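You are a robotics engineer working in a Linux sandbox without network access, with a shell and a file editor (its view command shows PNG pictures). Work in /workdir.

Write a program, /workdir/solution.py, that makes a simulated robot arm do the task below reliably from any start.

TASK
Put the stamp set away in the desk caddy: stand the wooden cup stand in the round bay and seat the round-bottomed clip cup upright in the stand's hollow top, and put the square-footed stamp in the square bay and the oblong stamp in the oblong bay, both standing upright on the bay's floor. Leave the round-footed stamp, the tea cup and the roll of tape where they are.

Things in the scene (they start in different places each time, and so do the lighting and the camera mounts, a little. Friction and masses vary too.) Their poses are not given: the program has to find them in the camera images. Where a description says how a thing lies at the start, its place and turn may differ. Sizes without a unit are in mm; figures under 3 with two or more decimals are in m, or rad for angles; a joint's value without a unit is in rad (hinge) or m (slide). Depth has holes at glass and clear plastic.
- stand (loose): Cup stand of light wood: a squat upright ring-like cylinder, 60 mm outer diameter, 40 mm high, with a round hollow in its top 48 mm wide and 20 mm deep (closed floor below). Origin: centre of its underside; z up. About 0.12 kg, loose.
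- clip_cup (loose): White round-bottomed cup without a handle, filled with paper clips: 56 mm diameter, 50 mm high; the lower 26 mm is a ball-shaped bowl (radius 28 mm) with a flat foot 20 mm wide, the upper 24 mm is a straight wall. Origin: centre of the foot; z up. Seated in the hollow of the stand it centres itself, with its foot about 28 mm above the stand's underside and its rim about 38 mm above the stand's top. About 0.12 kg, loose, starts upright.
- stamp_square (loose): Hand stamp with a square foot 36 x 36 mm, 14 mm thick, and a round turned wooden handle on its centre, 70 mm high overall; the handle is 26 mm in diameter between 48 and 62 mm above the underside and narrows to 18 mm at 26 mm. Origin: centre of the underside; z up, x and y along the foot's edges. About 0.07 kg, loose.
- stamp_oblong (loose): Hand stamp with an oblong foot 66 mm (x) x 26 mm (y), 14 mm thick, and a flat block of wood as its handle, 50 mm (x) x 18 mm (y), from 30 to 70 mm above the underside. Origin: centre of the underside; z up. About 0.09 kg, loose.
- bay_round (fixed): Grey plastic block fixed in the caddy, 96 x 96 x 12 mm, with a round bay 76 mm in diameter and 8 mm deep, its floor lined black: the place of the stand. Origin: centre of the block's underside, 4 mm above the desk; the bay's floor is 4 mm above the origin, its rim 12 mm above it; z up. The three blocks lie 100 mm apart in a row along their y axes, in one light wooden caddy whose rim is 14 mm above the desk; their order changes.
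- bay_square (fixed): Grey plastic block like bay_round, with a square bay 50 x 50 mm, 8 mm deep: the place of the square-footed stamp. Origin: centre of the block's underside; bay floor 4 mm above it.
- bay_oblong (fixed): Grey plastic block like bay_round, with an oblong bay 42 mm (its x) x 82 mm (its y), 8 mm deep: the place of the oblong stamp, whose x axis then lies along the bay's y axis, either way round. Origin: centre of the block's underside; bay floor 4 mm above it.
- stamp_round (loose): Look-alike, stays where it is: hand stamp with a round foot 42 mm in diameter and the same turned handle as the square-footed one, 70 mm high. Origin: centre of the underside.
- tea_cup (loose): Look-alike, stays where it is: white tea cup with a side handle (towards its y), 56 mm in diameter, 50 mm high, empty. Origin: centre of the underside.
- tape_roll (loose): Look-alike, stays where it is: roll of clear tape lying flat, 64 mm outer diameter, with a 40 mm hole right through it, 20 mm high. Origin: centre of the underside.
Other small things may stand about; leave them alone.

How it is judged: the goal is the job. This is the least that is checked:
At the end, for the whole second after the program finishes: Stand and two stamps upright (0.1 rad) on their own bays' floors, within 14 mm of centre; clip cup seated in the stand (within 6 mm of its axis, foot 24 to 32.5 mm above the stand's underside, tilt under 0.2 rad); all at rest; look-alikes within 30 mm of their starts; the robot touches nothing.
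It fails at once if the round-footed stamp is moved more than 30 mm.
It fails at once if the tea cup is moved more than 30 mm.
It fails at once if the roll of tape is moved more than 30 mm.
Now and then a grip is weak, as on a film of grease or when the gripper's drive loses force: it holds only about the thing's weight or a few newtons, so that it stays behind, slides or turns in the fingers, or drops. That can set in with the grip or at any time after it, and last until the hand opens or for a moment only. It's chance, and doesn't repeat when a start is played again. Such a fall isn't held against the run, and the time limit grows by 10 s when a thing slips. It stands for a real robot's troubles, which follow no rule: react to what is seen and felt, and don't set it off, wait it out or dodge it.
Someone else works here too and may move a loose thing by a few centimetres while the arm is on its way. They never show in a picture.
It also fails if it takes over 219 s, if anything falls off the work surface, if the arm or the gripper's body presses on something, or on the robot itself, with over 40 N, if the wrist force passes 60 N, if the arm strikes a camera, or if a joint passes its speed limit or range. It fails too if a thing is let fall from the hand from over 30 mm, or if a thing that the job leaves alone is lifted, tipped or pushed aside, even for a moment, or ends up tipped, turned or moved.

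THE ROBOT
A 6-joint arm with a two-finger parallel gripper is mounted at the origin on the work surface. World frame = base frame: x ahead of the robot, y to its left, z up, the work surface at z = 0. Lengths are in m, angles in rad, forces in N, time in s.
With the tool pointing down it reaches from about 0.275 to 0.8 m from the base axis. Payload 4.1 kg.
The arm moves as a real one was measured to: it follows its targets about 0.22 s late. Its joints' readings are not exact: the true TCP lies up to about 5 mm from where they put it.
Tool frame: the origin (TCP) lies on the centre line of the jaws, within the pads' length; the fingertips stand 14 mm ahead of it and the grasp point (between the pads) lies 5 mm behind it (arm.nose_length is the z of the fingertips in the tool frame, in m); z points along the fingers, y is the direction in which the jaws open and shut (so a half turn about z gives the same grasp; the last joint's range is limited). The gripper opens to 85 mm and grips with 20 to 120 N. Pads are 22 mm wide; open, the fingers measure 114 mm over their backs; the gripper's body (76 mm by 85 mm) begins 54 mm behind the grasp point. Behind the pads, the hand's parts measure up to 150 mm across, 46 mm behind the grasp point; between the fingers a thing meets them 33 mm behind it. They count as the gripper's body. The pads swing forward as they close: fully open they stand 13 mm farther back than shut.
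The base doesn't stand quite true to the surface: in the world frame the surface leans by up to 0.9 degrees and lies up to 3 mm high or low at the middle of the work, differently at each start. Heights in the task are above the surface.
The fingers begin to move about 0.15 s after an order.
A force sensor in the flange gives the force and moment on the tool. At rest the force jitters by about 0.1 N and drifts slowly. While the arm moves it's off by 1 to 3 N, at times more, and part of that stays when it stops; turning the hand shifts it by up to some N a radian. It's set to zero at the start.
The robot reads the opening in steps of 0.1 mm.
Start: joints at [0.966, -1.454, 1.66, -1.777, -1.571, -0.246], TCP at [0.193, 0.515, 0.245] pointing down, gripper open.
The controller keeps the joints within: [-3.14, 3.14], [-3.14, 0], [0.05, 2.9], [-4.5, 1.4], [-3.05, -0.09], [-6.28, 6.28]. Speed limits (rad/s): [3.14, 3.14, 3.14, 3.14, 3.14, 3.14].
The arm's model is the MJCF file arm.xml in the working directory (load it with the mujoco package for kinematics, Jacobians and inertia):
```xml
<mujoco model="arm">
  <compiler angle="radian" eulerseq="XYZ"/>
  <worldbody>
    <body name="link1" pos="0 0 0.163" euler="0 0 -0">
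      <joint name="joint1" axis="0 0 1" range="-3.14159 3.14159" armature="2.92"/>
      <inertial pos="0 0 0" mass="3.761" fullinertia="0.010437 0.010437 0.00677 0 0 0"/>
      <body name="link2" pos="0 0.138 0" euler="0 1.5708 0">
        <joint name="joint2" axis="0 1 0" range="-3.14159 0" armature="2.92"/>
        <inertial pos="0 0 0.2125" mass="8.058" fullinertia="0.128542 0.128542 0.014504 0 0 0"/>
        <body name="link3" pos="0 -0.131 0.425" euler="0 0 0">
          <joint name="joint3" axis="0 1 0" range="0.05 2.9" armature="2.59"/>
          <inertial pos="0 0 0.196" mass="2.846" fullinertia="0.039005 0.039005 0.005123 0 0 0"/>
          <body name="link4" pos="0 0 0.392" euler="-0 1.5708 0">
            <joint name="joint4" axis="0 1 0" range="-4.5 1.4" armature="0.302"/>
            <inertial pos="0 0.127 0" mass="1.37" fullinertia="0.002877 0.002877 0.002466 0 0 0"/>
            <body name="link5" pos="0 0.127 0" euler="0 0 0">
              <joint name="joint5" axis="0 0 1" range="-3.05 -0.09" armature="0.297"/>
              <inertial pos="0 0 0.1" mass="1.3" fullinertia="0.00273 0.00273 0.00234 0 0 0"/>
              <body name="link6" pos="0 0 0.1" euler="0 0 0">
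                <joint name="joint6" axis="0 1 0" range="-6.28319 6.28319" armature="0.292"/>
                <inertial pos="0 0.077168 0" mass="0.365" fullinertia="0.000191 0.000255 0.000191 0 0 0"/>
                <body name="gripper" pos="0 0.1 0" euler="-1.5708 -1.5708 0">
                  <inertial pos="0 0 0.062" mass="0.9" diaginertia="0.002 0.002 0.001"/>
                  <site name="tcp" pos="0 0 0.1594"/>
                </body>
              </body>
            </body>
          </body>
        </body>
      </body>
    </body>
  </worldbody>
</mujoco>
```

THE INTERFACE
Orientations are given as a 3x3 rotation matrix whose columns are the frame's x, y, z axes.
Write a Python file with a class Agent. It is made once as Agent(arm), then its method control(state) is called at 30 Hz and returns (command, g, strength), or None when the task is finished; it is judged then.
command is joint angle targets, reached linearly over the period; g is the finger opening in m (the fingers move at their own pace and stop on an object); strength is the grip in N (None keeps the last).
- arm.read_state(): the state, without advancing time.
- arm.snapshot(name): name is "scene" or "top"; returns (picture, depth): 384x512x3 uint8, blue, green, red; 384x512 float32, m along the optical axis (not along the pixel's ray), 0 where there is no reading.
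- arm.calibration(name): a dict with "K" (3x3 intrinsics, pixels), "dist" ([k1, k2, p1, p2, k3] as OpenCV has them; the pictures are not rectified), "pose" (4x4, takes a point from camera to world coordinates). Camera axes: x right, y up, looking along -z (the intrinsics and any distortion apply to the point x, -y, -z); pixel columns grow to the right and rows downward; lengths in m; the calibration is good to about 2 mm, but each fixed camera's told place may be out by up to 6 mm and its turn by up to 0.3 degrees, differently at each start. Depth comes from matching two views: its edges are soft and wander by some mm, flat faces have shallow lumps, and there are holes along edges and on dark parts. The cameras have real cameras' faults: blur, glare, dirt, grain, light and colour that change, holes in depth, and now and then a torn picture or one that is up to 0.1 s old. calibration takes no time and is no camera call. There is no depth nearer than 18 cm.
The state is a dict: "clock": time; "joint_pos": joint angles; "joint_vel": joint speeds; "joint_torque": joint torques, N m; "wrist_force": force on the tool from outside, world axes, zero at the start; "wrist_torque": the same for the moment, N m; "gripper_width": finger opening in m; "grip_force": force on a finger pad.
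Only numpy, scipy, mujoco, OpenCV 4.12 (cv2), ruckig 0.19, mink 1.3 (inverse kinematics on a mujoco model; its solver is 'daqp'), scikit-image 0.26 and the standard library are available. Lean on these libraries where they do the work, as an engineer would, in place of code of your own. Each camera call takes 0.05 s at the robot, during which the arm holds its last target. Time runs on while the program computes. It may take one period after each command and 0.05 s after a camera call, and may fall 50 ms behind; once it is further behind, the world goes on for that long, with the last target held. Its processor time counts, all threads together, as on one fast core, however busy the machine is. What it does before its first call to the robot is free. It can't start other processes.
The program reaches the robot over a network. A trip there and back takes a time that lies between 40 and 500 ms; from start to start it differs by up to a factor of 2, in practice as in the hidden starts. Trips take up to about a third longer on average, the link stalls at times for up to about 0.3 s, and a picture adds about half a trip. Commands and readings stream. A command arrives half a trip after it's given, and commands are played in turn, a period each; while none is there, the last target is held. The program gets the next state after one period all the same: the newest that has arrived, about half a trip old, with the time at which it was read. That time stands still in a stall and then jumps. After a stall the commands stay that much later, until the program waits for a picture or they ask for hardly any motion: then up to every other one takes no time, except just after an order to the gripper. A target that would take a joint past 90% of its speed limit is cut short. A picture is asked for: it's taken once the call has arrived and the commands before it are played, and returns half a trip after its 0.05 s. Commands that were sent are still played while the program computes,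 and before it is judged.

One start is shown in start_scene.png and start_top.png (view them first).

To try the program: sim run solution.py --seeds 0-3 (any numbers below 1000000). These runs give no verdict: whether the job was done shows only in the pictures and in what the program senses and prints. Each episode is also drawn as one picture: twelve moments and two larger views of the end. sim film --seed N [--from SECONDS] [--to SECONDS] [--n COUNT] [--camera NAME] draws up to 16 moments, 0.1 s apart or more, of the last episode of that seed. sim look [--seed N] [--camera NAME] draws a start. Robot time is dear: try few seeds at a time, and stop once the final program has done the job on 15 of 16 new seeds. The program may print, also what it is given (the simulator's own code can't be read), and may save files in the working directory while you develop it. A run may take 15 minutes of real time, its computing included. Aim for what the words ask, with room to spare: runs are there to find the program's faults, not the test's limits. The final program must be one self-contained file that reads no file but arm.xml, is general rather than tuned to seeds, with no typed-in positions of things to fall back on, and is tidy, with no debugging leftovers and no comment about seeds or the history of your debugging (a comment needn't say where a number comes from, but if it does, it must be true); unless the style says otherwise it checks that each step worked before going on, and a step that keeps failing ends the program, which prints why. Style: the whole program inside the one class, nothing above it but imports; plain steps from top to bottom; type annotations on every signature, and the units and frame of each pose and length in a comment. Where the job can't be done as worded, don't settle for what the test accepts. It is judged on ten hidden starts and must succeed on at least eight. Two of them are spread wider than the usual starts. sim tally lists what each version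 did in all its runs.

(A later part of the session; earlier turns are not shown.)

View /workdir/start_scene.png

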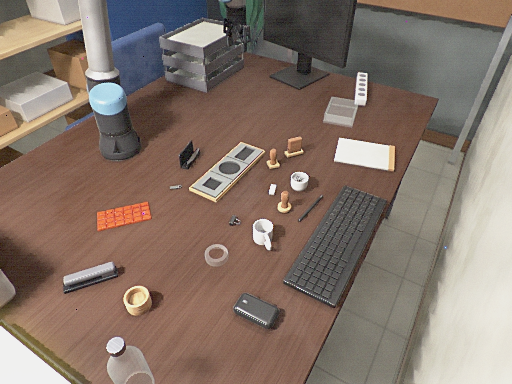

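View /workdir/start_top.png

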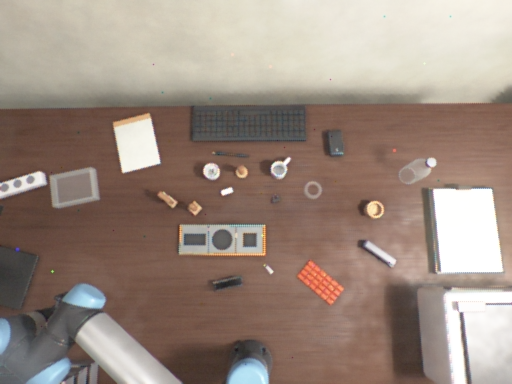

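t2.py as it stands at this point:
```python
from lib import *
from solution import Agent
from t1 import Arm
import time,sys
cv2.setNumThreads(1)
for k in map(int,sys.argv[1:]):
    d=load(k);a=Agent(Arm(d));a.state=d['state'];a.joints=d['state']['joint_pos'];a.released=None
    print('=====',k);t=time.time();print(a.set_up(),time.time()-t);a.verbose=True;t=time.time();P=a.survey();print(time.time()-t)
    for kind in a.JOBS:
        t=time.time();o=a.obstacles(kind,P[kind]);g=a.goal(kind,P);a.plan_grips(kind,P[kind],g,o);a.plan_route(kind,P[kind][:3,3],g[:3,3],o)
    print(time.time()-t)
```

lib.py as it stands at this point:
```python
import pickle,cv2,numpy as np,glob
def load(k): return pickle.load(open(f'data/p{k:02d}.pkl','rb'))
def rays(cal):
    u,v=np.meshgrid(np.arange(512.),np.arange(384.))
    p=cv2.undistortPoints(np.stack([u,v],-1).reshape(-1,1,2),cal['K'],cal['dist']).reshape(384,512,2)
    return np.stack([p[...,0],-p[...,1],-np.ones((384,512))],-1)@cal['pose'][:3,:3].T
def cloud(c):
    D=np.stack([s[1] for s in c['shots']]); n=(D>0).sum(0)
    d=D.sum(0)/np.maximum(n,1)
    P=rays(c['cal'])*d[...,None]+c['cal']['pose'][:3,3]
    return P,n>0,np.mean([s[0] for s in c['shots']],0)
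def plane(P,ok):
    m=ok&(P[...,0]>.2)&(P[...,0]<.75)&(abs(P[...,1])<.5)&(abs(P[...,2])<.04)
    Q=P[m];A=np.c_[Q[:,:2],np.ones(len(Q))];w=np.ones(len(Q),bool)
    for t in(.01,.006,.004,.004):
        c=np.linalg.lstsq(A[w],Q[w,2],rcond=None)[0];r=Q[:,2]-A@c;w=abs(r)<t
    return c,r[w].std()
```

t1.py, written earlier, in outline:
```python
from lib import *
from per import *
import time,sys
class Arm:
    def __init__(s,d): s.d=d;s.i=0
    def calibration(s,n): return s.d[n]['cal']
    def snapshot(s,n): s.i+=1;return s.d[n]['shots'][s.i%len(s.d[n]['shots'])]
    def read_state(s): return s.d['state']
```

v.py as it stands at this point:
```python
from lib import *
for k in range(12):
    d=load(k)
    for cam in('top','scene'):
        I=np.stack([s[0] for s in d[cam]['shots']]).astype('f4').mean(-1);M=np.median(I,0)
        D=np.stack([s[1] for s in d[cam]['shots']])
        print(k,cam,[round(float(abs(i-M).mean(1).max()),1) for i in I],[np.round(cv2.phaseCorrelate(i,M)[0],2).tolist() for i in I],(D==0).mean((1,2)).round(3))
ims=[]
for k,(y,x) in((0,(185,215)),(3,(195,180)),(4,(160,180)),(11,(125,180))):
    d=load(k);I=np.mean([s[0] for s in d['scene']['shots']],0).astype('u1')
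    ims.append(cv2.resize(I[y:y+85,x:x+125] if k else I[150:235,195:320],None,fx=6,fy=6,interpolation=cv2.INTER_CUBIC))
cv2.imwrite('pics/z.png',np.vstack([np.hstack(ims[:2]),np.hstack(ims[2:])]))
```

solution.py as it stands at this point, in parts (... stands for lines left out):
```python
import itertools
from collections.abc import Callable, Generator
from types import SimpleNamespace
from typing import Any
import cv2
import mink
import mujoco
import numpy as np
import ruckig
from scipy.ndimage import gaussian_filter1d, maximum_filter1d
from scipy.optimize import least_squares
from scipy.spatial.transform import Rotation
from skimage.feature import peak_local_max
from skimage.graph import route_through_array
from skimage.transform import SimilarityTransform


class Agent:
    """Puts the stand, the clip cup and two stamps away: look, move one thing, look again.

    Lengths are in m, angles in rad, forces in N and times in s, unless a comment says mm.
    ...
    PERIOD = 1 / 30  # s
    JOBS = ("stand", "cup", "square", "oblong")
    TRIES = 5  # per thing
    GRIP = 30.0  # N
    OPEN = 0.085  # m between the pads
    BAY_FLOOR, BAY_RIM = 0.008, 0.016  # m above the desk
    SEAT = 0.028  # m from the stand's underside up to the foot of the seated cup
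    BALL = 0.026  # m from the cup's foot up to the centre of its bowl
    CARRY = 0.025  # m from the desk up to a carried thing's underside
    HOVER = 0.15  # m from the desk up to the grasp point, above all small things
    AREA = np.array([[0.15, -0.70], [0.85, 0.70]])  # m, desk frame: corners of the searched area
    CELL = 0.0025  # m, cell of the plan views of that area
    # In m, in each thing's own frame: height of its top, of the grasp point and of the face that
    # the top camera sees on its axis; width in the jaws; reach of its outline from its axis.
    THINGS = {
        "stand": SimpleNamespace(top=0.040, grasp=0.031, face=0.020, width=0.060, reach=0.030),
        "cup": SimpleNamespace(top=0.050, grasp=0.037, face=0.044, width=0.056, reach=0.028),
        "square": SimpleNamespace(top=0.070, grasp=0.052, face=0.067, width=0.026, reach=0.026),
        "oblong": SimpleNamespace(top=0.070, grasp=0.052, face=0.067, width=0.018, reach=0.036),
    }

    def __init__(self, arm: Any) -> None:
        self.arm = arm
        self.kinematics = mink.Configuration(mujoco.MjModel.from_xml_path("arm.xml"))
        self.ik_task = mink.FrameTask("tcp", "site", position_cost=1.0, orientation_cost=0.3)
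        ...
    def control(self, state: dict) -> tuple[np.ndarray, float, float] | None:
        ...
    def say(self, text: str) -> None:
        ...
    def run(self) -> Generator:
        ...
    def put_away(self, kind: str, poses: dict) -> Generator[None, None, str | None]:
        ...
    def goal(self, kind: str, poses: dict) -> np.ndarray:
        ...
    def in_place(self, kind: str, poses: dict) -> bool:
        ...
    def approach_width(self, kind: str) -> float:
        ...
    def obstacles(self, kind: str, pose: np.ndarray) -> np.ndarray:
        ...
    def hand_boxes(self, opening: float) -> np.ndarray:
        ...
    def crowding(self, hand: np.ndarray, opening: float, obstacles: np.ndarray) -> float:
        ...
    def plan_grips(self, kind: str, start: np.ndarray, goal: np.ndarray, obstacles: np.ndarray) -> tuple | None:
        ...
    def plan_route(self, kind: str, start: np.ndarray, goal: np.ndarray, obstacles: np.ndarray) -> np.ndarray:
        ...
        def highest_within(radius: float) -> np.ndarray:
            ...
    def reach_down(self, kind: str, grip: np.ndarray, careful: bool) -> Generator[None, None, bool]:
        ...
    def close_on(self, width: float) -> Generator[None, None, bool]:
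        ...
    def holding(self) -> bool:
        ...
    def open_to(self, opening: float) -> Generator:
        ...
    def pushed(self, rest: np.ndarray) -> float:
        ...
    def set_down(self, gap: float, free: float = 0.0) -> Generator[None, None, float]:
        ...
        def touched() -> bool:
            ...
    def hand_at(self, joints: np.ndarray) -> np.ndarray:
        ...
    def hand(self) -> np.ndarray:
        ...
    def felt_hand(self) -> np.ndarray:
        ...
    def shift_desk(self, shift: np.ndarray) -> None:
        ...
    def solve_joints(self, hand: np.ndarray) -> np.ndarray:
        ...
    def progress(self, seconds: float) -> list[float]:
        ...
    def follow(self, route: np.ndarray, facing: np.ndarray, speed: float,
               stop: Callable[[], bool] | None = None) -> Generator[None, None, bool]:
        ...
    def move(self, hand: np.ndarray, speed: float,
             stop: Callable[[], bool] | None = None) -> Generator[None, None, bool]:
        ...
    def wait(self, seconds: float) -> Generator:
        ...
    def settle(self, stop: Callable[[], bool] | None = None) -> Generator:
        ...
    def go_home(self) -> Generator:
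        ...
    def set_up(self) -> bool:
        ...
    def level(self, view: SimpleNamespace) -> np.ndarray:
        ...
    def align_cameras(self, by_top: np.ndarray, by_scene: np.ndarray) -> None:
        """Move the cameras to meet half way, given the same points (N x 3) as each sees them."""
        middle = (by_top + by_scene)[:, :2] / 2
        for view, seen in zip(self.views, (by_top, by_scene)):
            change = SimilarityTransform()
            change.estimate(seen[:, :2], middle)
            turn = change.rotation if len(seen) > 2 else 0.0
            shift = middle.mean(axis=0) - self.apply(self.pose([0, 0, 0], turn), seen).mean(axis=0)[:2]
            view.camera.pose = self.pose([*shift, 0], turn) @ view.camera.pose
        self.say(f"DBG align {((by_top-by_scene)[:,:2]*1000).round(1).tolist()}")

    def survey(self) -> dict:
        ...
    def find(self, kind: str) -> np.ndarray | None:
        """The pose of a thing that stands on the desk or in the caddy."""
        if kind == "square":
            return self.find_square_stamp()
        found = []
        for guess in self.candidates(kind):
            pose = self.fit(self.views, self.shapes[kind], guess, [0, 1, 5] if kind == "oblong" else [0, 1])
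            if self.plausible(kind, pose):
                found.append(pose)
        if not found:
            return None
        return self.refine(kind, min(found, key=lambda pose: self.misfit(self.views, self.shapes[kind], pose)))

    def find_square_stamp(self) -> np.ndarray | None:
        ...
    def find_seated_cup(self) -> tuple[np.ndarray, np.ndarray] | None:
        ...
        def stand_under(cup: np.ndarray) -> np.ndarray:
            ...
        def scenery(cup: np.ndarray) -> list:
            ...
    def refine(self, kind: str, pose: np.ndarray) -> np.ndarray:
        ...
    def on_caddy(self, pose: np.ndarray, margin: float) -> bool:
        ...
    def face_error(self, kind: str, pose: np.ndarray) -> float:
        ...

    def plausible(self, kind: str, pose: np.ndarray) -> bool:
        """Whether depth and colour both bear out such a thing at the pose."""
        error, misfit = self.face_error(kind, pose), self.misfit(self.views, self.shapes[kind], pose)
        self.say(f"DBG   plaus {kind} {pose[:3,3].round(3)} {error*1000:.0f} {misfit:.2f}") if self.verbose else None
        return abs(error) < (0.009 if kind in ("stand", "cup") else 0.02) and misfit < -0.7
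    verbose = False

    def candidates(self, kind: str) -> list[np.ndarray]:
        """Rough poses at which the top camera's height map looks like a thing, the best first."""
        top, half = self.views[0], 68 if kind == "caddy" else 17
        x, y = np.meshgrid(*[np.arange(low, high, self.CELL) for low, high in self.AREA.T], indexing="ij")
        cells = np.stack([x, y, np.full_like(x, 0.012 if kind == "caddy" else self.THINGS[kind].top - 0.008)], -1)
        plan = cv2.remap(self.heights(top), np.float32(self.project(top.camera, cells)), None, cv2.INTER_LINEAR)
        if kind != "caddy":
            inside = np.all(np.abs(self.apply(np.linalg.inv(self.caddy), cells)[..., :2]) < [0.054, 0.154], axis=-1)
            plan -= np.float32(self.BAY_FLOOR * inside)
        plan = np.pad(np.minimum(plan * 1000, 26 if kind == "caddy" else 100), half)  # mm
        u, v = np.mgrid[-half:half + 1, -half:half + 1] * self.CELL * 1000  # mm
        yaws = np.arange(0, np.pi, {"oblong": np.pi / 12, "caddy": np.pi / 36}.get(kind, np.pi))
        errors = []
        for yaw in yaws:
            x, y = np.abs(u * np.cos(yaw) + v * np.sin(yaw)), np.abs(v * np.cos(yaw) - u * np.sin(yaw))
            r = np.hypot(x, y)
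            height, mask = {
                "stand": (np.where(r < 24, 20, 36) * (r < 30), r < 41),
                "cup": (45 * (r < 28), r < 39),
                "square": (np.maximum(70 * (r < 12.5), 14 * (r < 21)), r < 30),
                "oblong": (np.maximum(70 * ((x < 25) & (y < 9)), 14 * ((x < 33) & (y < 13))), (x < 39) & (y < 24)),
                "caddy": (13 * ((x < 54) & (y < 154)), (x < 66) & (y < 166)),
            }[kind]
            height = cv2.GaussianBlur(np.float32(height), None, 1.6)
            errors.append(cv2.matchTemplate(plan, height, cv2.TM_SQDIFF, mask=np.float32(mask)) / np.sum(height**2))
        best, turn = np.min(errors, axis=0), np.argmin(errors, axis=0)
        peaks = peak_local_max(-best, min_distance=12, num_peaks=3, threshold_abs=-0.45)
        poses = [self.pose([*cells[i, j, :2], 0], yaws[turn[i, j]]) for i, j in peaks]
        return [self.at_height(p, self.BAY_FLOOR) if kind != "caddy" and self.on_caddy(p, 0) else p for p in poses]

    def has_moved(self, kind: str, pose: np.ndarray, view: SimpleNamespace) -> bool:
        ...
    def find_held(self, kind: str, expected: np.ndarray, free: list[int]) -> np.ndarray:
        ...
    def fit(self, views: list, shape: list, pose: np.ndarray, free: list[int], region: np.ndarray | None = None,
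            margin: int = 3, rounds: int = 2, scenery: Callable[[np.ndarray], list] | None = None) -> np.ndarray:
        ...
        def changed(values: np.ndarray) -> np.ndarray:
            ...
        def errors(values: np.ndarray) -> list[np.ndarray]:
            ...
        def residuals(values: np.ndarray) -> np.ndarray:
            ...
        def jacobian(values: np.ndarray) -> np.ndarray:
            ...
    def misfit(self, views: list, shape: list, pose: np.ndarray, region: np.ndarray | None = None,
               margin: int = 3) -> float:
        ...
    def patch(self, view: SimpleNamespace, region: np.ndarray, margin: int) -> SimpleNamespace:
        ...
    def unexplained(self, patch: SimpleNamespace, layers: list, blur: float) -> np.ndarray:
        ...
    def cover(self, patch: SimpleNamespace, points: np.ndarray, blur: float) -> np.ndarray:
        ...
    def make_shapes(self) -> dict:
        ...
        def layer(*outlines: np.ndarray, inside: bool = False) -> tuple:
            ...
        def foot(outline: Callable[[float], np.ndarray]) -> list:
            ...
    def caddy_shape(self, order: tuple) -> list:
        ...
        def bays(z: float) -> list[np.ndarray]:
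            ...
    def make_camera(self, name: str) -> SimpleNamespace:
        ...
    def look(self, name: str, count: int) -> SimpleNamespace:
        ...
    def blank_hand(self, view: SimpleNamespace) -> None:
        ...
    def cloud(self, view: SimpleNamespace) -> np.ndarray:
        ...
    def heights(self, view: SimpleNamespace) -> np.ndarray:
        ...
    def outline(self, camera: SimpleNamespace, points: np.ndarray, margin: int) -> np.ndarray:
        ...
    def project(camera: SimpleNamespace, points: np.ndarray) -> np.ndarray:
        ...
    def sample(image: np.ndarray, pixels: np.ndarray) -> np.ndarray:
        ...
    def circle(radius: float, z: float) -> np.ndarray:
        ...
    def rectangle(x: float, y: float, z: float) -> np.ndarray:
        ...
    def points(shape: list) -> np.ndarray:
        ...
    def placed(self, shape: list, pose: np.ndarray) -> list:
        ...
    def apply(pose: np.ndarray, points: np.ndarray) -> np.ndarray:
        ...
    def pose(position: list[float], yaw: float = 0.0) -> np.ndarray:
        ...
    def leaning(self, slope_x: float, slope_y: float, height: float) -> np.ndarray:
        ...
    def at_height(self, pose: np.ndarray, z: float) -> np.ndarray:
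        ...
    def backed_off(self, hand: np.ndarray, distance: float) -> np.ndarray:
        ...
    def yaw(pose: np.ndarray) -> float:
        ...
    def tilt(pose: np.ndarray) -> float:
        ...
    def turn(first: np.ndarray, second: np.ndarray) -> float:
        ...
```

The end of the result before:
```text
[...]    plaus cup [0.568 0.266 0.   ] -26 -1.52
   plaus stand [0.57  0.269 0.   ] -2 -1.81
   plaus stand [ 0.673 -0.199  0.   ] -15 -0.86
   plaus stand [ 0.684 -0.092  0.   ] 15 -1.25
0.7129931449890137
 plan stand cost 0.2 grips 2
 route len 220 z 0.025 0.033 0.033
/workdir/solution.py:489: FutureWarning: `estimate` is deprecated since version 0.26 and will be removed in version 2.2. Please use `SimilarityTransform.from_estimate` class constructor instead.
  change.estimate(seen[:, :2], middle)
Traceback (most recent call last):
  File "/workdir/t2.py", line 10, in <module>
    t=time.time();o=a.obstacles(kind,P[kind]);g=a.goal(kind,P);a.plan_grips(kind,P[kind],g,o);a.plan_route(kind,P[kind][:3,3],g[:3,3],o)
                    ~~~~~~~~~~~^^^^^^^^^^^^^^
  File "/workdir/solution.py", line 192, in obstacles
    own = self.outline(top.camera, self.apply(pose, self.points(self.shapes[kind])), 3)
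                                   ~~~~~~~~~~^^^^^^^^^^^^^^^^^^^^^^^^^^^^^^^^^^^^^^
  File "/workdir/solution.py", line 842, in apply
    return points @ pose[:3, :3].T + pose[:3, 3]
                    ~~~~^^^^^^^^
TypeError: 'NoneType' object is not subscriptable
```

```bash
cd /workdir; python - <<'E'
s=open('solution.py').read()
s=s.replace("face=0.044","face=0.039")
s=s.replace("""            change = SimilarityTransform()
            change.estimate(seen[:, :2], middle)
            turn = change.rotation if len(seen) > 2 else 0.0
            shift = middle.mean(axis=0) - self.apply(self.pose([0, 0, 0], turn), seen).mean(axis=0)[:2]
            view.camera.pose = self.pose([*shift, 0], turn) @ view.camera.pose
""","""            change = EuclideanTransform.from_estimate(seen[:, :2], middle)
            view.camera.pose = self.pose([*change.translation, 0], change.rotation) @ view.camera.pose
""").replace("import SimilarityTransform","import EuclideanTransform")
s=s.replace("""        found = []
        for guess in self.candidates(kind):
            pose = self.fit(self.views, self.shapes[kind], guess, [0, 1, 5] if kind == "oblong" else [0, 1])
            if self.plausible(kind, pose):
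                found.append(pose)
""","""        found = []
        free, turns = ([0, 1, 5], (-0.3, 0.0, 0.3)) if kind == "oblong" else ([0, 1], (0.0,))
        for guess, turn in itertools.product(self.candidates(kind), turns):
            if abs(self.face_error(kind, guess)) > 0.025:
                continue
            pose = self.fit(self.views, self.shapes[kind], guess @ self.pose([0, 0, 0], turn), free, rounds=3)
            if self.plausible(kind, pose):
                found.append(pose)
""")
s=s.replace("""{error*1000:.0f} {misfit:.2f}") if""","""{error*1000:.0f} {misfit:.2f} {self.warmth(kind,pose):.2f}") if""")
s=s.replace("""    verbose = False
""","""    verbose = False

    def warmth(self, kind: str, pose: np.ndarray) -> float:
        \"\"\"How much redder than the caddy's grey blocks a round thing's rim is: near 0 if white.\"\"\"
        rim = self.apply(pose, self.circle(self.THINGS[kind].reach * 1000 - 3, self.THINGS[kind].top * 1000))
        grey = self.apply(self.caddy, np.vstack([self.rectangle(76, y, 16) for y in (76, 124, 276)]))
        shifts = []
        for view in self.views:
            log_ratio = np.log((np.maximum(view.colour[..., 2], 1)) / np.maximum(view.colour[..., 0], 1))
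            shifts.append(np.subtract(*(np.median(self.sample(log_ratio, self.project(view.camera, p))) for p in (rim, grey))))
        return float(np.mean(shifts))
""")
s=s.replace("(0.009 if kind in","(0.011 if kind in")
open('solution.py','w').write(s)
E
export OMP_NUM_THREADS=1 OPENBLAS_NUM_THREADS=1; python t2.py 0 1 2 3 4 5 6 7 8 9 10 11 | sed 's/  0.0 s  DBG//' >log; grep -v -e plan -e route log | grep -v 'plaus square.* -[23][0-9] '; grep plan log | tr '\n' ' '
```

```text
===== 0
 align [[7.7, 0.0], [7.7, -0.0]]
 roundness [-0.9, 0.38]
 align [[0.2, 0.1], [0.0, 0.1], [0.9, -1.3], [1.4, -0.9], [-0.4, 0.9], [-0.3, 0.6]]
True 1.6730098724365234
   plaus square [ 0.458 -0.31   0.   ] -6 -1.15 0.36
   plaus square [0.69  0.013 0.   ] -7 -1.48 0.28
 roundness [-0.9, 0.39]
   plaus oblong [0.62 0.14 0.  ] -1 -1.88 0.28
   plaus oblong [0.62 0.14 0.  ] -1 -1.88 0.28
   plaus oblong [0.62 0.14 0.  ] -1 -1.88 0.28
   plaus oblong [0.672 0.019 0.   ] -35 -0.60 0.23
   plaus oblong [0.673 0.017 0.   ] -35 -0.60 0.22
   plaus oblong [0.676 0.011 0.   ] -14 -0.64 0.25
   plaus cup [ 0.556 -0.173  0.   ] 1 -2.01 0.08
   plaus cup [ 0.822 -0.341  0.   ] -7 -0.73 0.06
   plaus cup [0.528 0.351 0.   ] -19 -1.72 0.33
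   plaus stand [0.529 0.354 0.   ] -0 -1.69 0.25
   plaus stand [0.755 0.422 0.   ] -9 -0.32 -0.00
   plaus stand [0.817 0.401 0.   ] -12 -0.34 -0.00
0.9362943172454834
0.015902280807495117
===== 1
 align [[-9.1, 11.8], [-8.6, 11.8]]
 roundness [-0.68, 0.89]
 align [[0.2, -0.0], [0.2, -0.0], [2.3, 0.3], [-1.8, 1.0], [0.1, 1.7], [-0.5, 0.3]]
True 1.6638505458831787
   plaus square [0.66  0.078 0.   ] -8 -0.91 0.26
   plaus square [ 0.65  -0.112  0.   ] -2 -1.50 0.23
 roundness [-0.72, 0.89]
   plaus oblong [ 0.623  0.188 -0.   ] -5 -1.87 0.24
   plaus oblong [ 0.623  0.188 -0.   ] -5 -1.87 0.24
   plaus oblong [0.623 0.188 0.   ] -5 -1.87 0.24
   plaus oblong [ 0.661 -0.121  0.   ] -45 -0.66 0.22
   plaus oblong [ 0.652 -0.108 -0.   ] -12 -0.54 0.22
   plaus oblong [ 0.649 -0.107  0.   ] -8 -0.59 0.22
   plaus cup [0.501 0.478 0.   ] -1 -2.04 0.05
   plaus cup [ 0.556 -0.154  0.   ] -16 -1.87 0.30
   plaus stand [ 0.559 -0.156  0.   ] 3 -2.66 0.26
   plaus stand [ 0.819 -0.336  0.   ] 8 -0.56 0.01
   plaus stand [ 0.819 -0.191  0.   ] 0 -0.47 0.05
0.9272212982177734
0.015720844268798828
===== 2
 align [[8.3, -5.2], [8.6, -5.3]]
 roundness [-0.31, 0.6]
 align [[-0.2, -0.0], [-0.1, -0.0], [-1.2, -2.8], [-2.3, -2.0], [-1.9, -0.1], [-1.3, 1.9]]
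True 1.8931512832641602
   plaus square [0.585 0.026 0.   ] 1 -1.05 0.38
   plaus square [ 0.715 -0.038  0.   ] -3 -1.39 0.36
 roundness [-0.36, 0.61]
   plaus oblong [ 0.605 -0.269 -0.   ] -1 -1.94 0.41
   plaus oblong [ 0.605 -0.269  0.   ] -1 -1.94 0.41
   plaus oblong [ 0.605 -0.269  0.   ] -1 -1.94 0.41
   plaus oblong [ 0.704 -0.032  0.   ] -12 -0.62 0.37
   plaus oblong [ 0.699 -0.027  0.   ] -35 -0.64 0.36
   plaus oblong [ 0.699 -0.036  0.   ] -18 -0.62 0.37
   plaus oblong [0.567 0.035 0.   ] -40 -0.54 0.39
   plaus oblong [0.57  0.024 0.   ] -26 -0.81 0.39
   plaus oblong [0.571 0.022 0.   ] -26 -0.80 0.39
   plaus cup [ 0.666 -0.174  0.   ] -1 -2.24 0.00
   plaus cup [0.586 0.146 0.   ] -17 -1.62 0.40
   plaus stand [0.586 0.148 0.   ] 2 -2.00 0.25
   plaus stand [ 0.539 -0.389  0.   ] -12 -1.13 0.02
   plaus stand [0.262 0.055 0.   ] 6 -0.45 0.12
1.1122660636901855
0.016243934631347656
===== 3
 align [[5.1, -5.4], [6.8, -5.3]]
 roundness [-0.48, 0.36]
 align [[0.0, -0.1], [0.1, -0.1], [-5.9, 1.5], [-4.1, 0.3], [-2.2, 2.6], [-9.0, -3.2]]
True 1.8709497451782227
   plaus square [ 0.585 -0.297  0.   ] -11 -1.02 0.43
   plaus square [ 0.617 -0.141  0.   ] -4 -0.98 0.46
 roundness [-0.5, 0.41]
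   plaus oblong [0.581 0.384 0.   ] 3 -1.00 0.43
   plaus oblong [0.581 0.384 0.   ] 3 -1.02 0.43
   plaus oblong [0.58  0.383 0.   ] 3 -0.99 0.43
   plaus oblong [ 0.609 -0.129  0.   ] -24 -0.50 0.46
   plaus oblong [ 0.601 -0.128  0.   ] -41 -0.52 0.46
   plaus oblong [ 0.603 -0.149  0.   ] -45 -0.63 0.46
   plaus cup [ 0.685 -0.095  0.   ] -5 -1.90 0.11
   plaus cup [0.569 0.266 0.   ] -21 -1.64 0.45
   plaus stand [0.569 0.268 0.   ] -2 -1.88 0.26
   plaus stand [ 0.672 -0.199  0.   ] -15 -0.79 0.15
   plaus stand [ 0.685 -0.092  0.   ] 16 -1.20 0.13
1.0406248569488525
0.02017807960510254
===== 4
 align [[4.2, 5.8], [2.8, 6.0]]
 roundness [-0.72, 0.82]
 align [[0.0, -0.0], [0.0, -0.0], [0.6, 4.6], [-1.8, 4.1], [-0.2, 2.1], [-0.2, 1.3]]
True 1.613593578338623
   plaus square [0.657 0.004 0.   ] -8 -1.58 0.43
   plaus square [0.628 0.153 0.   ] -2 -1.17 0.43
 roundness [-0.72, 0.79]
   plaus oblong [ 0.548 -0.206 -0.   ] -3 -1.54 0.37
   plaus oblong [ 0.548 -0.206  0.   ] -3 -1.54 0.37
   plaus oblong [ 0.548 -0.206  0.   ] -3 -1.54 0.37
   plaus cup [0.532 0.224 0.   ] -2 -2.02 0.05
   plaus cup [0.613 0.324 0.   ] -22 -1.81 0.43
   plaus cup [ 0.566 -0.206  0.   ] 8 -0.62 0.41
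   plaus stand [0.613 0.326 0.   ] -3 -2.08 0.38
   plaus stand [ 0.612 -0.338  0.   ] -15 -1.00 0.11
   plaus stand [0.819 0.399 0.   ] -8 -0.40 0.01
0.8325645923614502
0.017300844192504883
===== 5
 align [[3.2, 2.9], [1.7, 3.0]]
 roundness [-0.41, 0.65]
 align [[-0.0, 0.0], [-0.0, 0.0], [-0.2, -4.3], [-0.3, -0.9], [-1.3, 0.2], [-2.1, 2.6]]
True 1.9842393398284912
   plaus square [ 0.688 -0.004  0.   ] -5 -1.51 0.27
   plaus square [0.646 0.149 0.   ] -3 -1.24 0.26
 roundness [-0.4, 0.63]
   plaus oblong [ 0.526 -0.386  0.   ] -1 -2.02 0.31
   plaus oblong [ 0.526 -0.386  0.   ] -1 -2.02 0.31
   plaus oblong [ 0.526 -0.386  0.   ] -1 -2.02 0.31
   plaus oblong [0.669 0.002 0.   ] -38 -0.65 0.26
   plaus oblong [ 0.67  -0.003  0.   ] -30 -0.65 0.27
   plaus oblong [ 0.671 -0.005  0.   ] -18 -0.71 0.26
   plaus cup [ 0.619 -0.139  0.   ] 3 -2.27 -0.00
   plaus cup [ 0.377 -0.406  0.   ] -4 -0.71 0.20
   plaus cup [ 0.523 -0.385  0.   ] 21 -0.71 0.38
   plaus stand [0.821 0.19  0.   ] -3 -0.36 0.07
   plaus stand [0.593 0.351 0.   ] -1 -1.69 0.15
   plaus stand [0.798 0.391 0.   ] -10 -0.36 0.01
1.009432077407837
0.02024984359741211
===== 6
 align [[-5.5, 2.9], [-6.7, 2.9]]
 roundness [-0.59, 0.65]
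 align [[0.1, -0.0], [0.1, -0.0], [-1.5, 2.6], [2.1, 0.2], [-2.7, 3.2], [0.3, 1.2]]
True 2.187387466430664
   plaus square [0.602 0.243 0.   ] 1 -1.61 0.38
   plaus square [0.628 0.321 0.   ] -2 -1.51 0.41
 roundness [-0.64, 0.62]
   plaus oblong [ 0.643 -0.152  0.   ] -1 -1.82 0.37
   plaus oblong [ 0.643 -0.152  0.   ] -1 -1.82 0.37
   plaus oblong [ 0.643 -0.152  0.   ] -1 -1.82 0.37
   plaus oblong [0.635 0.325 0.   ] -7 -0.79 0.39
   plaus oblong [0.628 0.332 0.   ] -20 -0.85 0.40
   plaus oblong [0.616 0.321 0.   ] -30 -0.89 0.40
   plaus oblong [0.606 0.233 0.   ] -29 -0.82 0.35
   plaus oblong [0.607 0.236 0.   ] -17 -0.76 0.37
   plaus oblong [0.604 0.262 0.   ] -62 -0.60 0.40
   plaus cup [ 0.679 -0.225  0.   ] -5 -2.25 0.02
   plaus cup [0.573 0.053 0.   ] -18 -1.80 0.42
   plaus cup [ 0.391 -0.461  0.   ] -3 -0.75 0.13
   plaus stand [0.573 0.054 0.   ] 1 -2.11 0.36
   plaus stand [0.781 0.453 0.   ] -10 -0.58 0.09
   plaus stand [0.756 0.385 0.   ] -10 -0.35 0.06
1.2186660766601562
0.016413450241088867
===== 7
 align [[4.4, -3.8], [5.0, -3.8]]
 roundness [-0.8, 0.08]
 align [[0.1, -0.1], [0.1, -0.1], [-2.5, 0.3], [-0.9, 0.6], [-1.7, 1.3], [-4.2, 1.6]]
True 1.9397921562194824
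   plaus square [ 0.539 -0.33   0.   ] -10 -1.29 0.42
   plaus square [0.705 0.091 0.   ] -0 -1.06 0.41
 roundness [-0.82, 0.2]
   plaus oblong [0.459 0.346 0.   ] -6 -1.44 0.49
   plaus oblong [0.459 0.346 0.   ] -6 -1.46 0.49
   plaus oblong [0.459 0.346 0.   ] -6 -1.43 0.49
   plaus oblong [0.69  0.088 0.   ] -26 -0.81 0.41
   plaus oblong [0.691 0.089 0.   ] -26 -0.81 0.41
   plaus oblong [0.692 0.088 0.   ] -26 -0.80 0.40
   plaus oblong [ 0.529 -0.331  0.   ] -14 -0.56 0.43
   plaus oblong [ 0.542 -0.317 -0.   ] -26 -0.58 0.40
   plaus oblong [ 0.541 -0.317  0.   ] -18 -0.55 0.40
   plaus cup [ 0.649 -0.11   0.   ] -3 -2.28 0.10
   plaus cup [ 0.815 -0.35   0.   ] -10 -0.42 0.11
   plaus cup [ 0.785 -0.355  0.   ] -11 -0.51 0.12
   plaus stand [0.612 0.22  0.   ] -2 -2.14 0.37
   plaus stand [ 0.818 -0.354  0.   ] 10 -0.60 0.10
   plaus stand [ 0.773 -0.356  0.   ] 8 -0.50 0.20
1.1794140338897705
0.018055438995361328
===== 8
 align [[-6.9, 0.0], [-6.6, 0.0]]
 roundness [-0.58, 0.86]
 align [[-0.1, -0.0], [-0.1, -0.0], [1.2, 1.5], [1.2, -1.7], [-0.4, -1.2], [0.7, -0.1]]
True 1.726175308227539
   plaus square [ 0.527 -0.181  0.   ] -2 -0.83 0.52
   plaus square [0.654 0.123 0.   ] -10 -1.36 0.52
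 roundness [-0.58, 0.83]
   plaus oblong [ 0.551 -0.443  0.   ] 0 -1.35 0.48
   plaus oblong [ 0.551 -0.443  0.   ] 0 -1.35 0.48
   plaus oblong [ 0.551 -0.443  0.   ] 0 -1.35 0.48
   plaus oblong [0.642 0.12  0.   ] -13 -0.51 0.54
   plaus oblong [0.659 0.133 0.   ] -31 -0.88 0.52
   plaus oblong [ 0.659  0.136 -0.   ] -44 -0.88 0.52
   plaus cup [ 0.649 -0.219  0.   ] -1 -2.27 0.03
   plaus cup [0.593 0.21  0.   ] -20 -1.71 0.46
   plaus cup [ 0.414 -0.46   0.   ] -1 -0.68 0.31
   plaus stand [0.596 0.213 0.   ] -1 -2.45 0.31
   plaus stand [0.732 0.409 0.   ] -12 -0.75 0.02
   plaus stand [0.709 0.447 0.   ] -8 -0.79 0.27
1.0021185874938965
0.01895594596862793
===== 9
 align [[12.2, -4.1], [13.1, -4.1]]
 roundness [-0.37, 0.85]
 align [[0.2, 0.1], [0.1, 0.1], [-0.2, -2.1], [-1.1, 1.4], [-2.0, 2.1], [-0.6, -3.3]]
True 1.4977071285247803
   plaus square [0.628 0.056 0.   ] -7 -1.37 0.37
   plaus square [ 0.548 -0.362  0.   ] -4 -1.52 0.44
 roundness [-0.37, 0.83]
   plaus oblong [ 0.568  0.19  -0.   ] 1 -1.23 0.38
   plaus oblong [ 0.568  0.19  -0.   ] 1 -1.24 0.38
   plaus oblong [ 0.568  0.19  -0.   ] 1 -1.23 0.38
   plaus oblong [ 0.547 -0.342 -0.   ] -43 -0.90 0.47
   plaus oblong [ 0.54  -0.344  0.   ] -32 -0.71 0.47
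   plaus oblong [ 0.538 -0.349  0.   ] -17 -0.80 0.45
   plaus cup [ 0.64  -0.322  0.   ] 1 -2.37 0.00
   plaus cup [ 0.674 -0.058  0.   ] -17 -1.45 0.26
   plaus cup [ 0.793 -0.348  0.   ] -5 -0.56 0.16
   plaus stand [ 0.677 -0.058  0.   ] 2 -1.94 0.17
   plaus stand [0.681 0.24  0.   ] -14 -0.89 0.03
   plaus stand [0.804 0.382 0.   ] -10 -0.48 -0.03
0.9560465812683105
0.014460086822509766
===== 10
 align [[-6.5, -2.7], [-6.1, -2.8]]
 roundness [-0.65, 0.68]
 align [[-0.6, 0.1], [-0.5, 0.1], [1.9, -1.0], [1.1, -1.0], [-0.7, 1.3], [-0.1, 0.7]]
True 1.4518485069274902
   plaus square [ 0.665 -0.24   0.   ] -3 -1.47 0.33
   plaus square [0.516 0.235 0.   ] -9 -1.05 0.34
   plaus square [ 0.35  -0.445  0.   ] -43 -0.72 0.25
 roundness [-0.64, 0.7]
   plaus oblong [ 0.587 -0.184 -0.   ] -2 -2.58 0.26
   plaus oblong [ 0.587 -0.184  0.   ] -2 -2.58 0.26
   plaus oblong [ 0.587 -0.184  0.   ] -2 -2.58 0.26
   plaus cup [0.566 0.068 0.   ] 2 -2.21 0.07
   plaus cup [ 0.803 -0.356  0.   ] -10 -0.49 0.11
   plaus cup [ 0.592 -0.189  0.   ] 26 -0.85 0.45
   plaus stand [0.616 0.157 0.   ] -4 -2.07 0.37
   plaus stand [ 0.589 -0.316  0.   ] -14 -0.78 0.10
   plaus stand [0.729 0.383 0.   ] -11 -0.81 0.03
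0.767575740814209
0.014662027359008789
===== 11
 align [[-2.7, 4.2], [-2.6, 4.2]]
 roundness [0.46]
False 1.1864802837371826
   plaus square [ 0.527 -0.228  0.   ] -2 -0.66 0.20
   plaus square [0.673 0.263 0.   ] -3 -1.59 0.29
 roundness [0.46]
   plaus oblong [0.591 0.277 0.   ] -7 -1.93 0.29
   plaus oblong [0.591 0.277 0.   ] -7 -1.93 0.29
   plaus oblong [0.591 0.277 0.   ] -7 -1.93 0.29
   plaus cup [ 0.562 -0.043  0.   ] -1 -1.81 -0.02
   plaus cup [ 0.823 -0.316  0.   ] -10 -0.57 0.09
   plaus cup [ 0.783 -0.336  0.   ] -10 -0.42 0.04
   plaus stand [ 0.561 -0.412  0.   ] -2 -1.81 0.09
   plaus stand [0.818 0.19  0.   ] -1 -0.45 0.18
   plaus stand [0.81  0.026 0.   ] -3 -0.17 0.04
0.7352385520935059
 plan stand cost 0.5 grips 2  plan cup cost 0.1 grips 2  plan square cost 0.2 grips 1  plan oblong cost 1.7 grips 1  plan stand cost 0.6 grips 2  plan cup cost 0.1 grips 2  plan square cost 0.5 grips 1  plan oblong cost 1.4 grips 1  plan stand cost 0.3 grips 2  plan cup cost 0.1 grips 2  plan square cost 0.5 grips 1  plan oblong cost 1.5 grips 1  plan stand cost 0.2 grips 2  plan cup cost 0.5 grips 2  plan square cost 0.3 grips 1  plan oblong cost 0.5 grips 1  plan stand cost 0.2 grips 2  plan cup cost 0.1 grips 2  plan square cost 0.2 grips 1  plan oblong cost 1.3 grips 1  plan stand cost 0.1 grips 2  plan cup cost 0.1 grips 2  plan square cost 0.3 grips 1  plan oblong cost 1.8 grips 1  plan stand cost 0.1 grips 2  plan cup cost 0.8 grips 2  plan square cost 0.1 grips 1  plan oblong cost 1.7 grips 1  plan stand cost 0.1 grips 2  plan cup cost 0.1 grips 2  plan square cost 0.1 grips 1  plan oblong cost 0.5 grips 1  plan stand cost 0.3 grips 2  plan cup cost 0.1 grips 2  plan square cost 0.4 grips 1  plan oblong cost 1.2 grips 1  plan stand cost 0.1 grips 2  plan cup cost 0.0 grips 2  plan square cost 0.1 grips 1  plan oblong cost 0.7 grips 1  plan stand cost 0.1 grips 2  plan cup cost 0.1 grips 2  plan square cost 0.5 grips 1  plan oblong cost 1.8 grips 1  plan stand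 cost 0.1 grips 2  plan cup cost 0.1 grips 2 
Traceback (most recent call last):
  File "/workdir/t2.py", line 10, in <module>
    t=time.time();o=a.obstacles(kind,P[kind]);g=a.goal(kind,P);a.plan_grips(kind,P[kind],g,o);a.plan_route(kind,P[kind][:3,3],g[:3,3],o)
                    ~~~~~~~~~~~^^^^^^^^^^^^^^
  File "/workdir/solution.py", line 192, in obstacles
    own = self.outline(top.camera, self.apply(pose, self.points(self.shapes[kind])), 3)
                                   ~~~~~~~~~~^^^^^^^^^^^^^^^^^^^^^^^^^^^^^^^^^^^^^^
  File "/workdir/solution.py", line 852, in apply
    return points @ pose[:3, :3].T + pose[:3, 3]
                    ~~~~^^^^^^^^
TypeError: 'NoneType' object is not subscriptable
```

```bash
cd /workdir; python - <<'E'
import re
s=open('solution.py').read()
i=s.index("\n    def warmth");j=s.index("\n    def candidates")
s=s[:i]+s[j:]
s=s.replace(" {self.warmth(kind,pose):.2f}","")
s=s.replace("""and misfit < -0.7
""","""and misfit < self.THINGS[kind].misfit
""")
s=s.replace("reach=0.030)","reach=0.030, misfit=-1.2)").replace("reach=0.028)","reach=0.028, misfit=-1.2)").replace("reach=0.026)","reach=0.026, misfit=-0.4)").replace("reach=0.036)","reach=0.036, misfit=-0.7)")
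open('solution.py','w').write(s)
E
cat > t3.py <<'E'
from lib import *
from solution import Agent
from t1 import Arm,draw
o=[]
for k in (3,7):
    d=load(k);a=Agent(Arm(d));a.state=d['state'];a.set_up()
    sh=a.caddy_shape(a.order)
    o.append(np.hstack([draw(a,v,sh,a.fit([v],sh,a.caddy,[0,1,5],a.rectangle(90,290,16),0,3),8,50) for v in a.views]))
cv2.imwrite('pics/z.png',np.vstack(o))
E
python t3.py
```

View /workdir/pics/z.png

```text
  0.0 s  DBG align [[5.1, -5.4], [6.8, -5.3]]
  0.0 s  DBG roundness [-0.48, 0.36]
  0.0 s  DBG align [[0.0, -0.1], [0.1, -0.1], [-5.9, 1.5], [-4.1, 0.3], [-2.2, 2.6], [-9.0, -3.2]]
Traceback (most recent call last):
  File "/workdir/t3.py", line 8, in <module>
    o.append(np.hstack([draw(a,v,sh,a.fit([v],sh,a.caddy,[0,1,5],a.rectangle(90,290,16),0,3),8,50) for v in a.views]))
                        ~~~~^^^^^^^^^^^^^^^^^^^^^^^^^^^^^^^^^^^^^^^^^^^^^^^^^^^^^^^^^^^^^^^^^^^^^^
  File "/workdir/t1.py", line 12, in draw
    c=a.project(v.cam,a.apply(T,np.array([[0,0,.03]])))[0].round().astype(int)
                ^^^^^
AttributeError: 'types.SimpleNamespace' object has no attribute 'cam'
```

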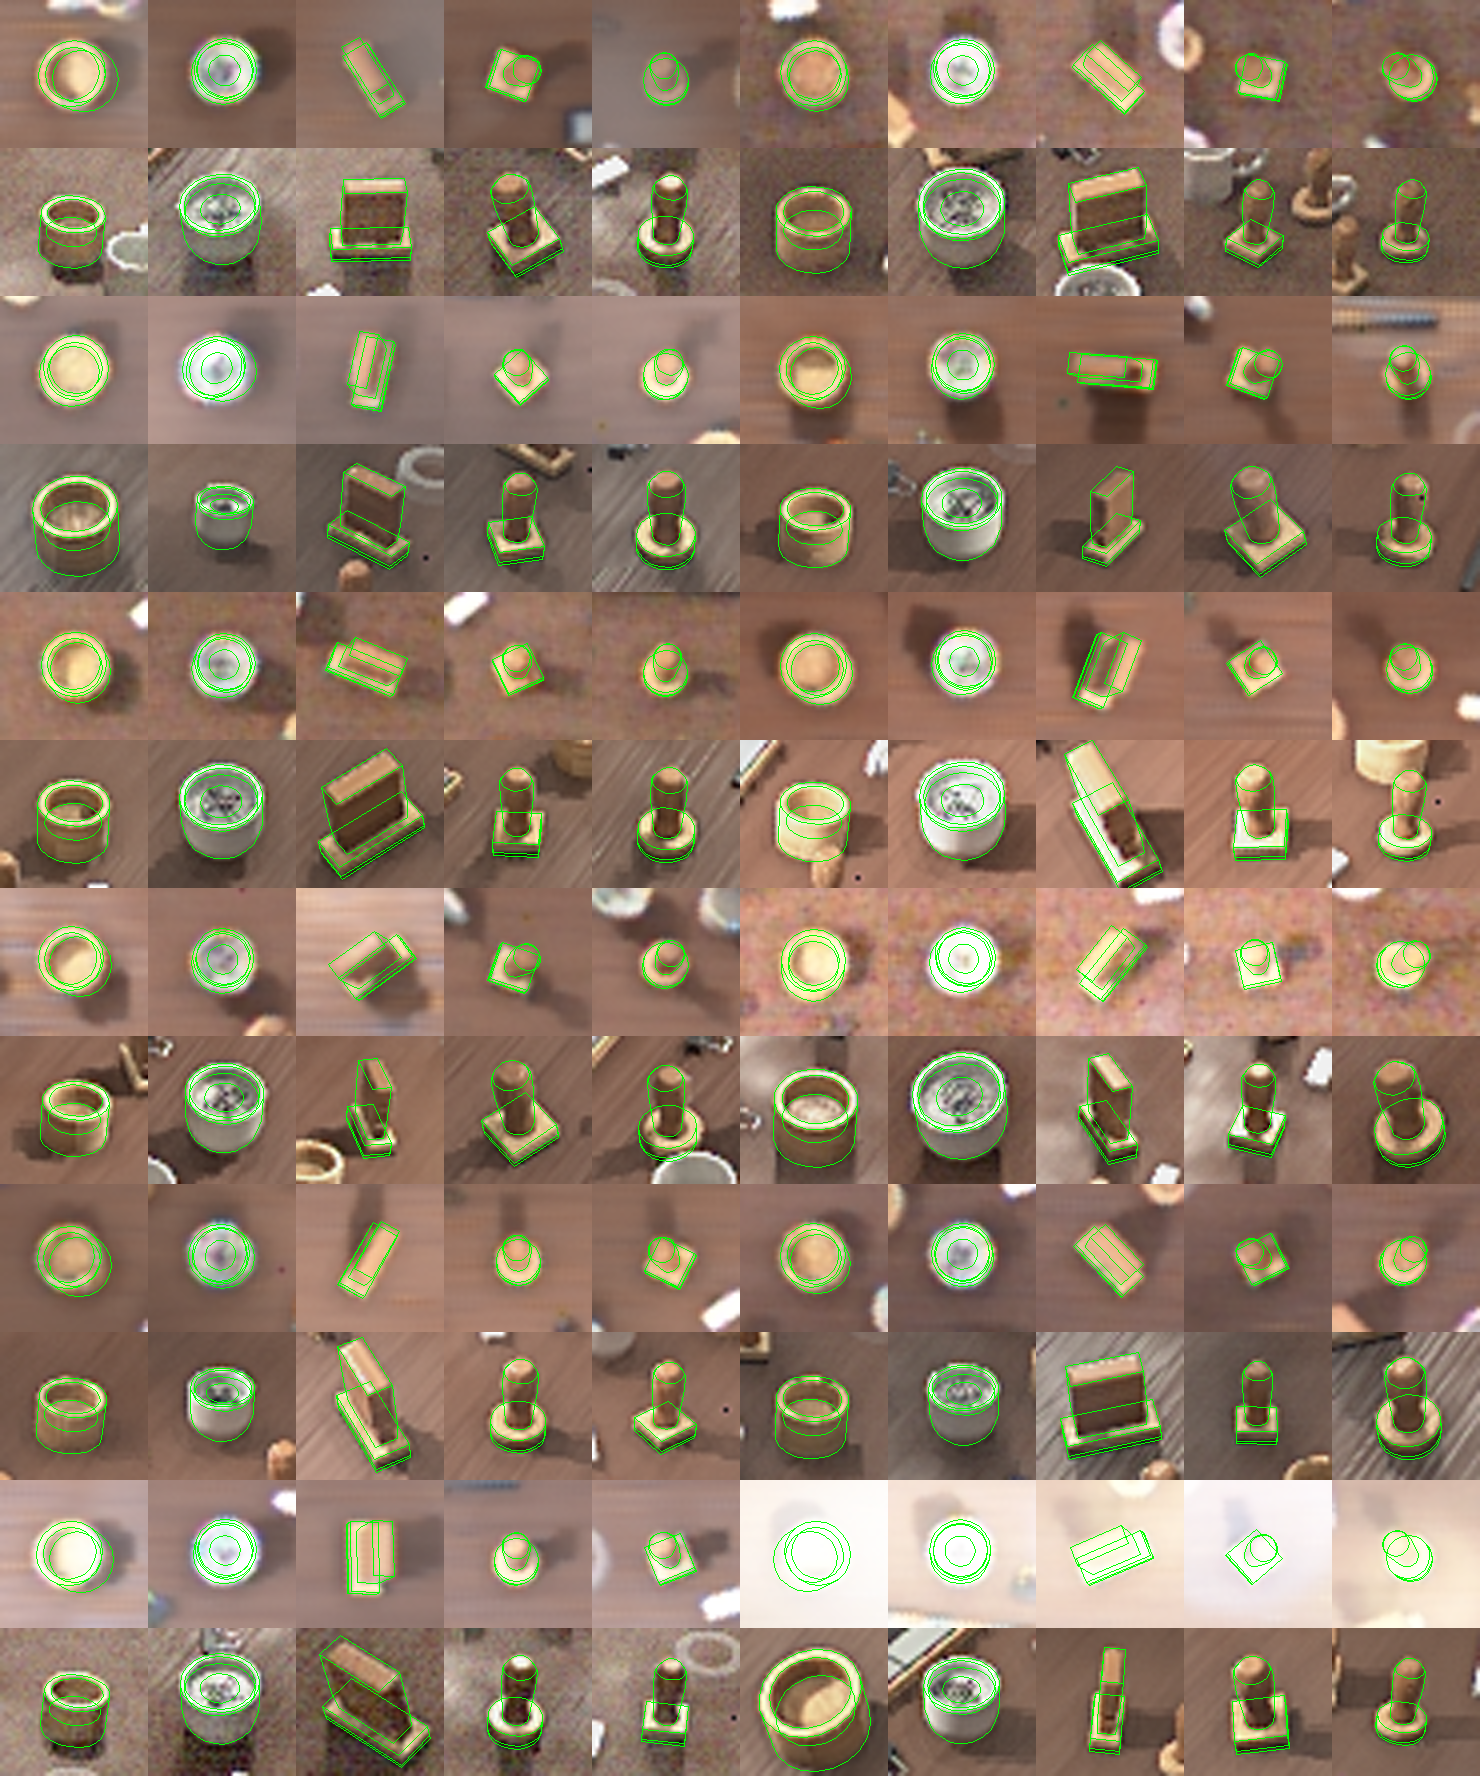

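```bash
cd /workdir; sed -i '/^def draw/,/return im/s/v\.cam,/v.camera,/g' t1.py; python t3.py >/dev/null
```

View /workdir/pics/z.png

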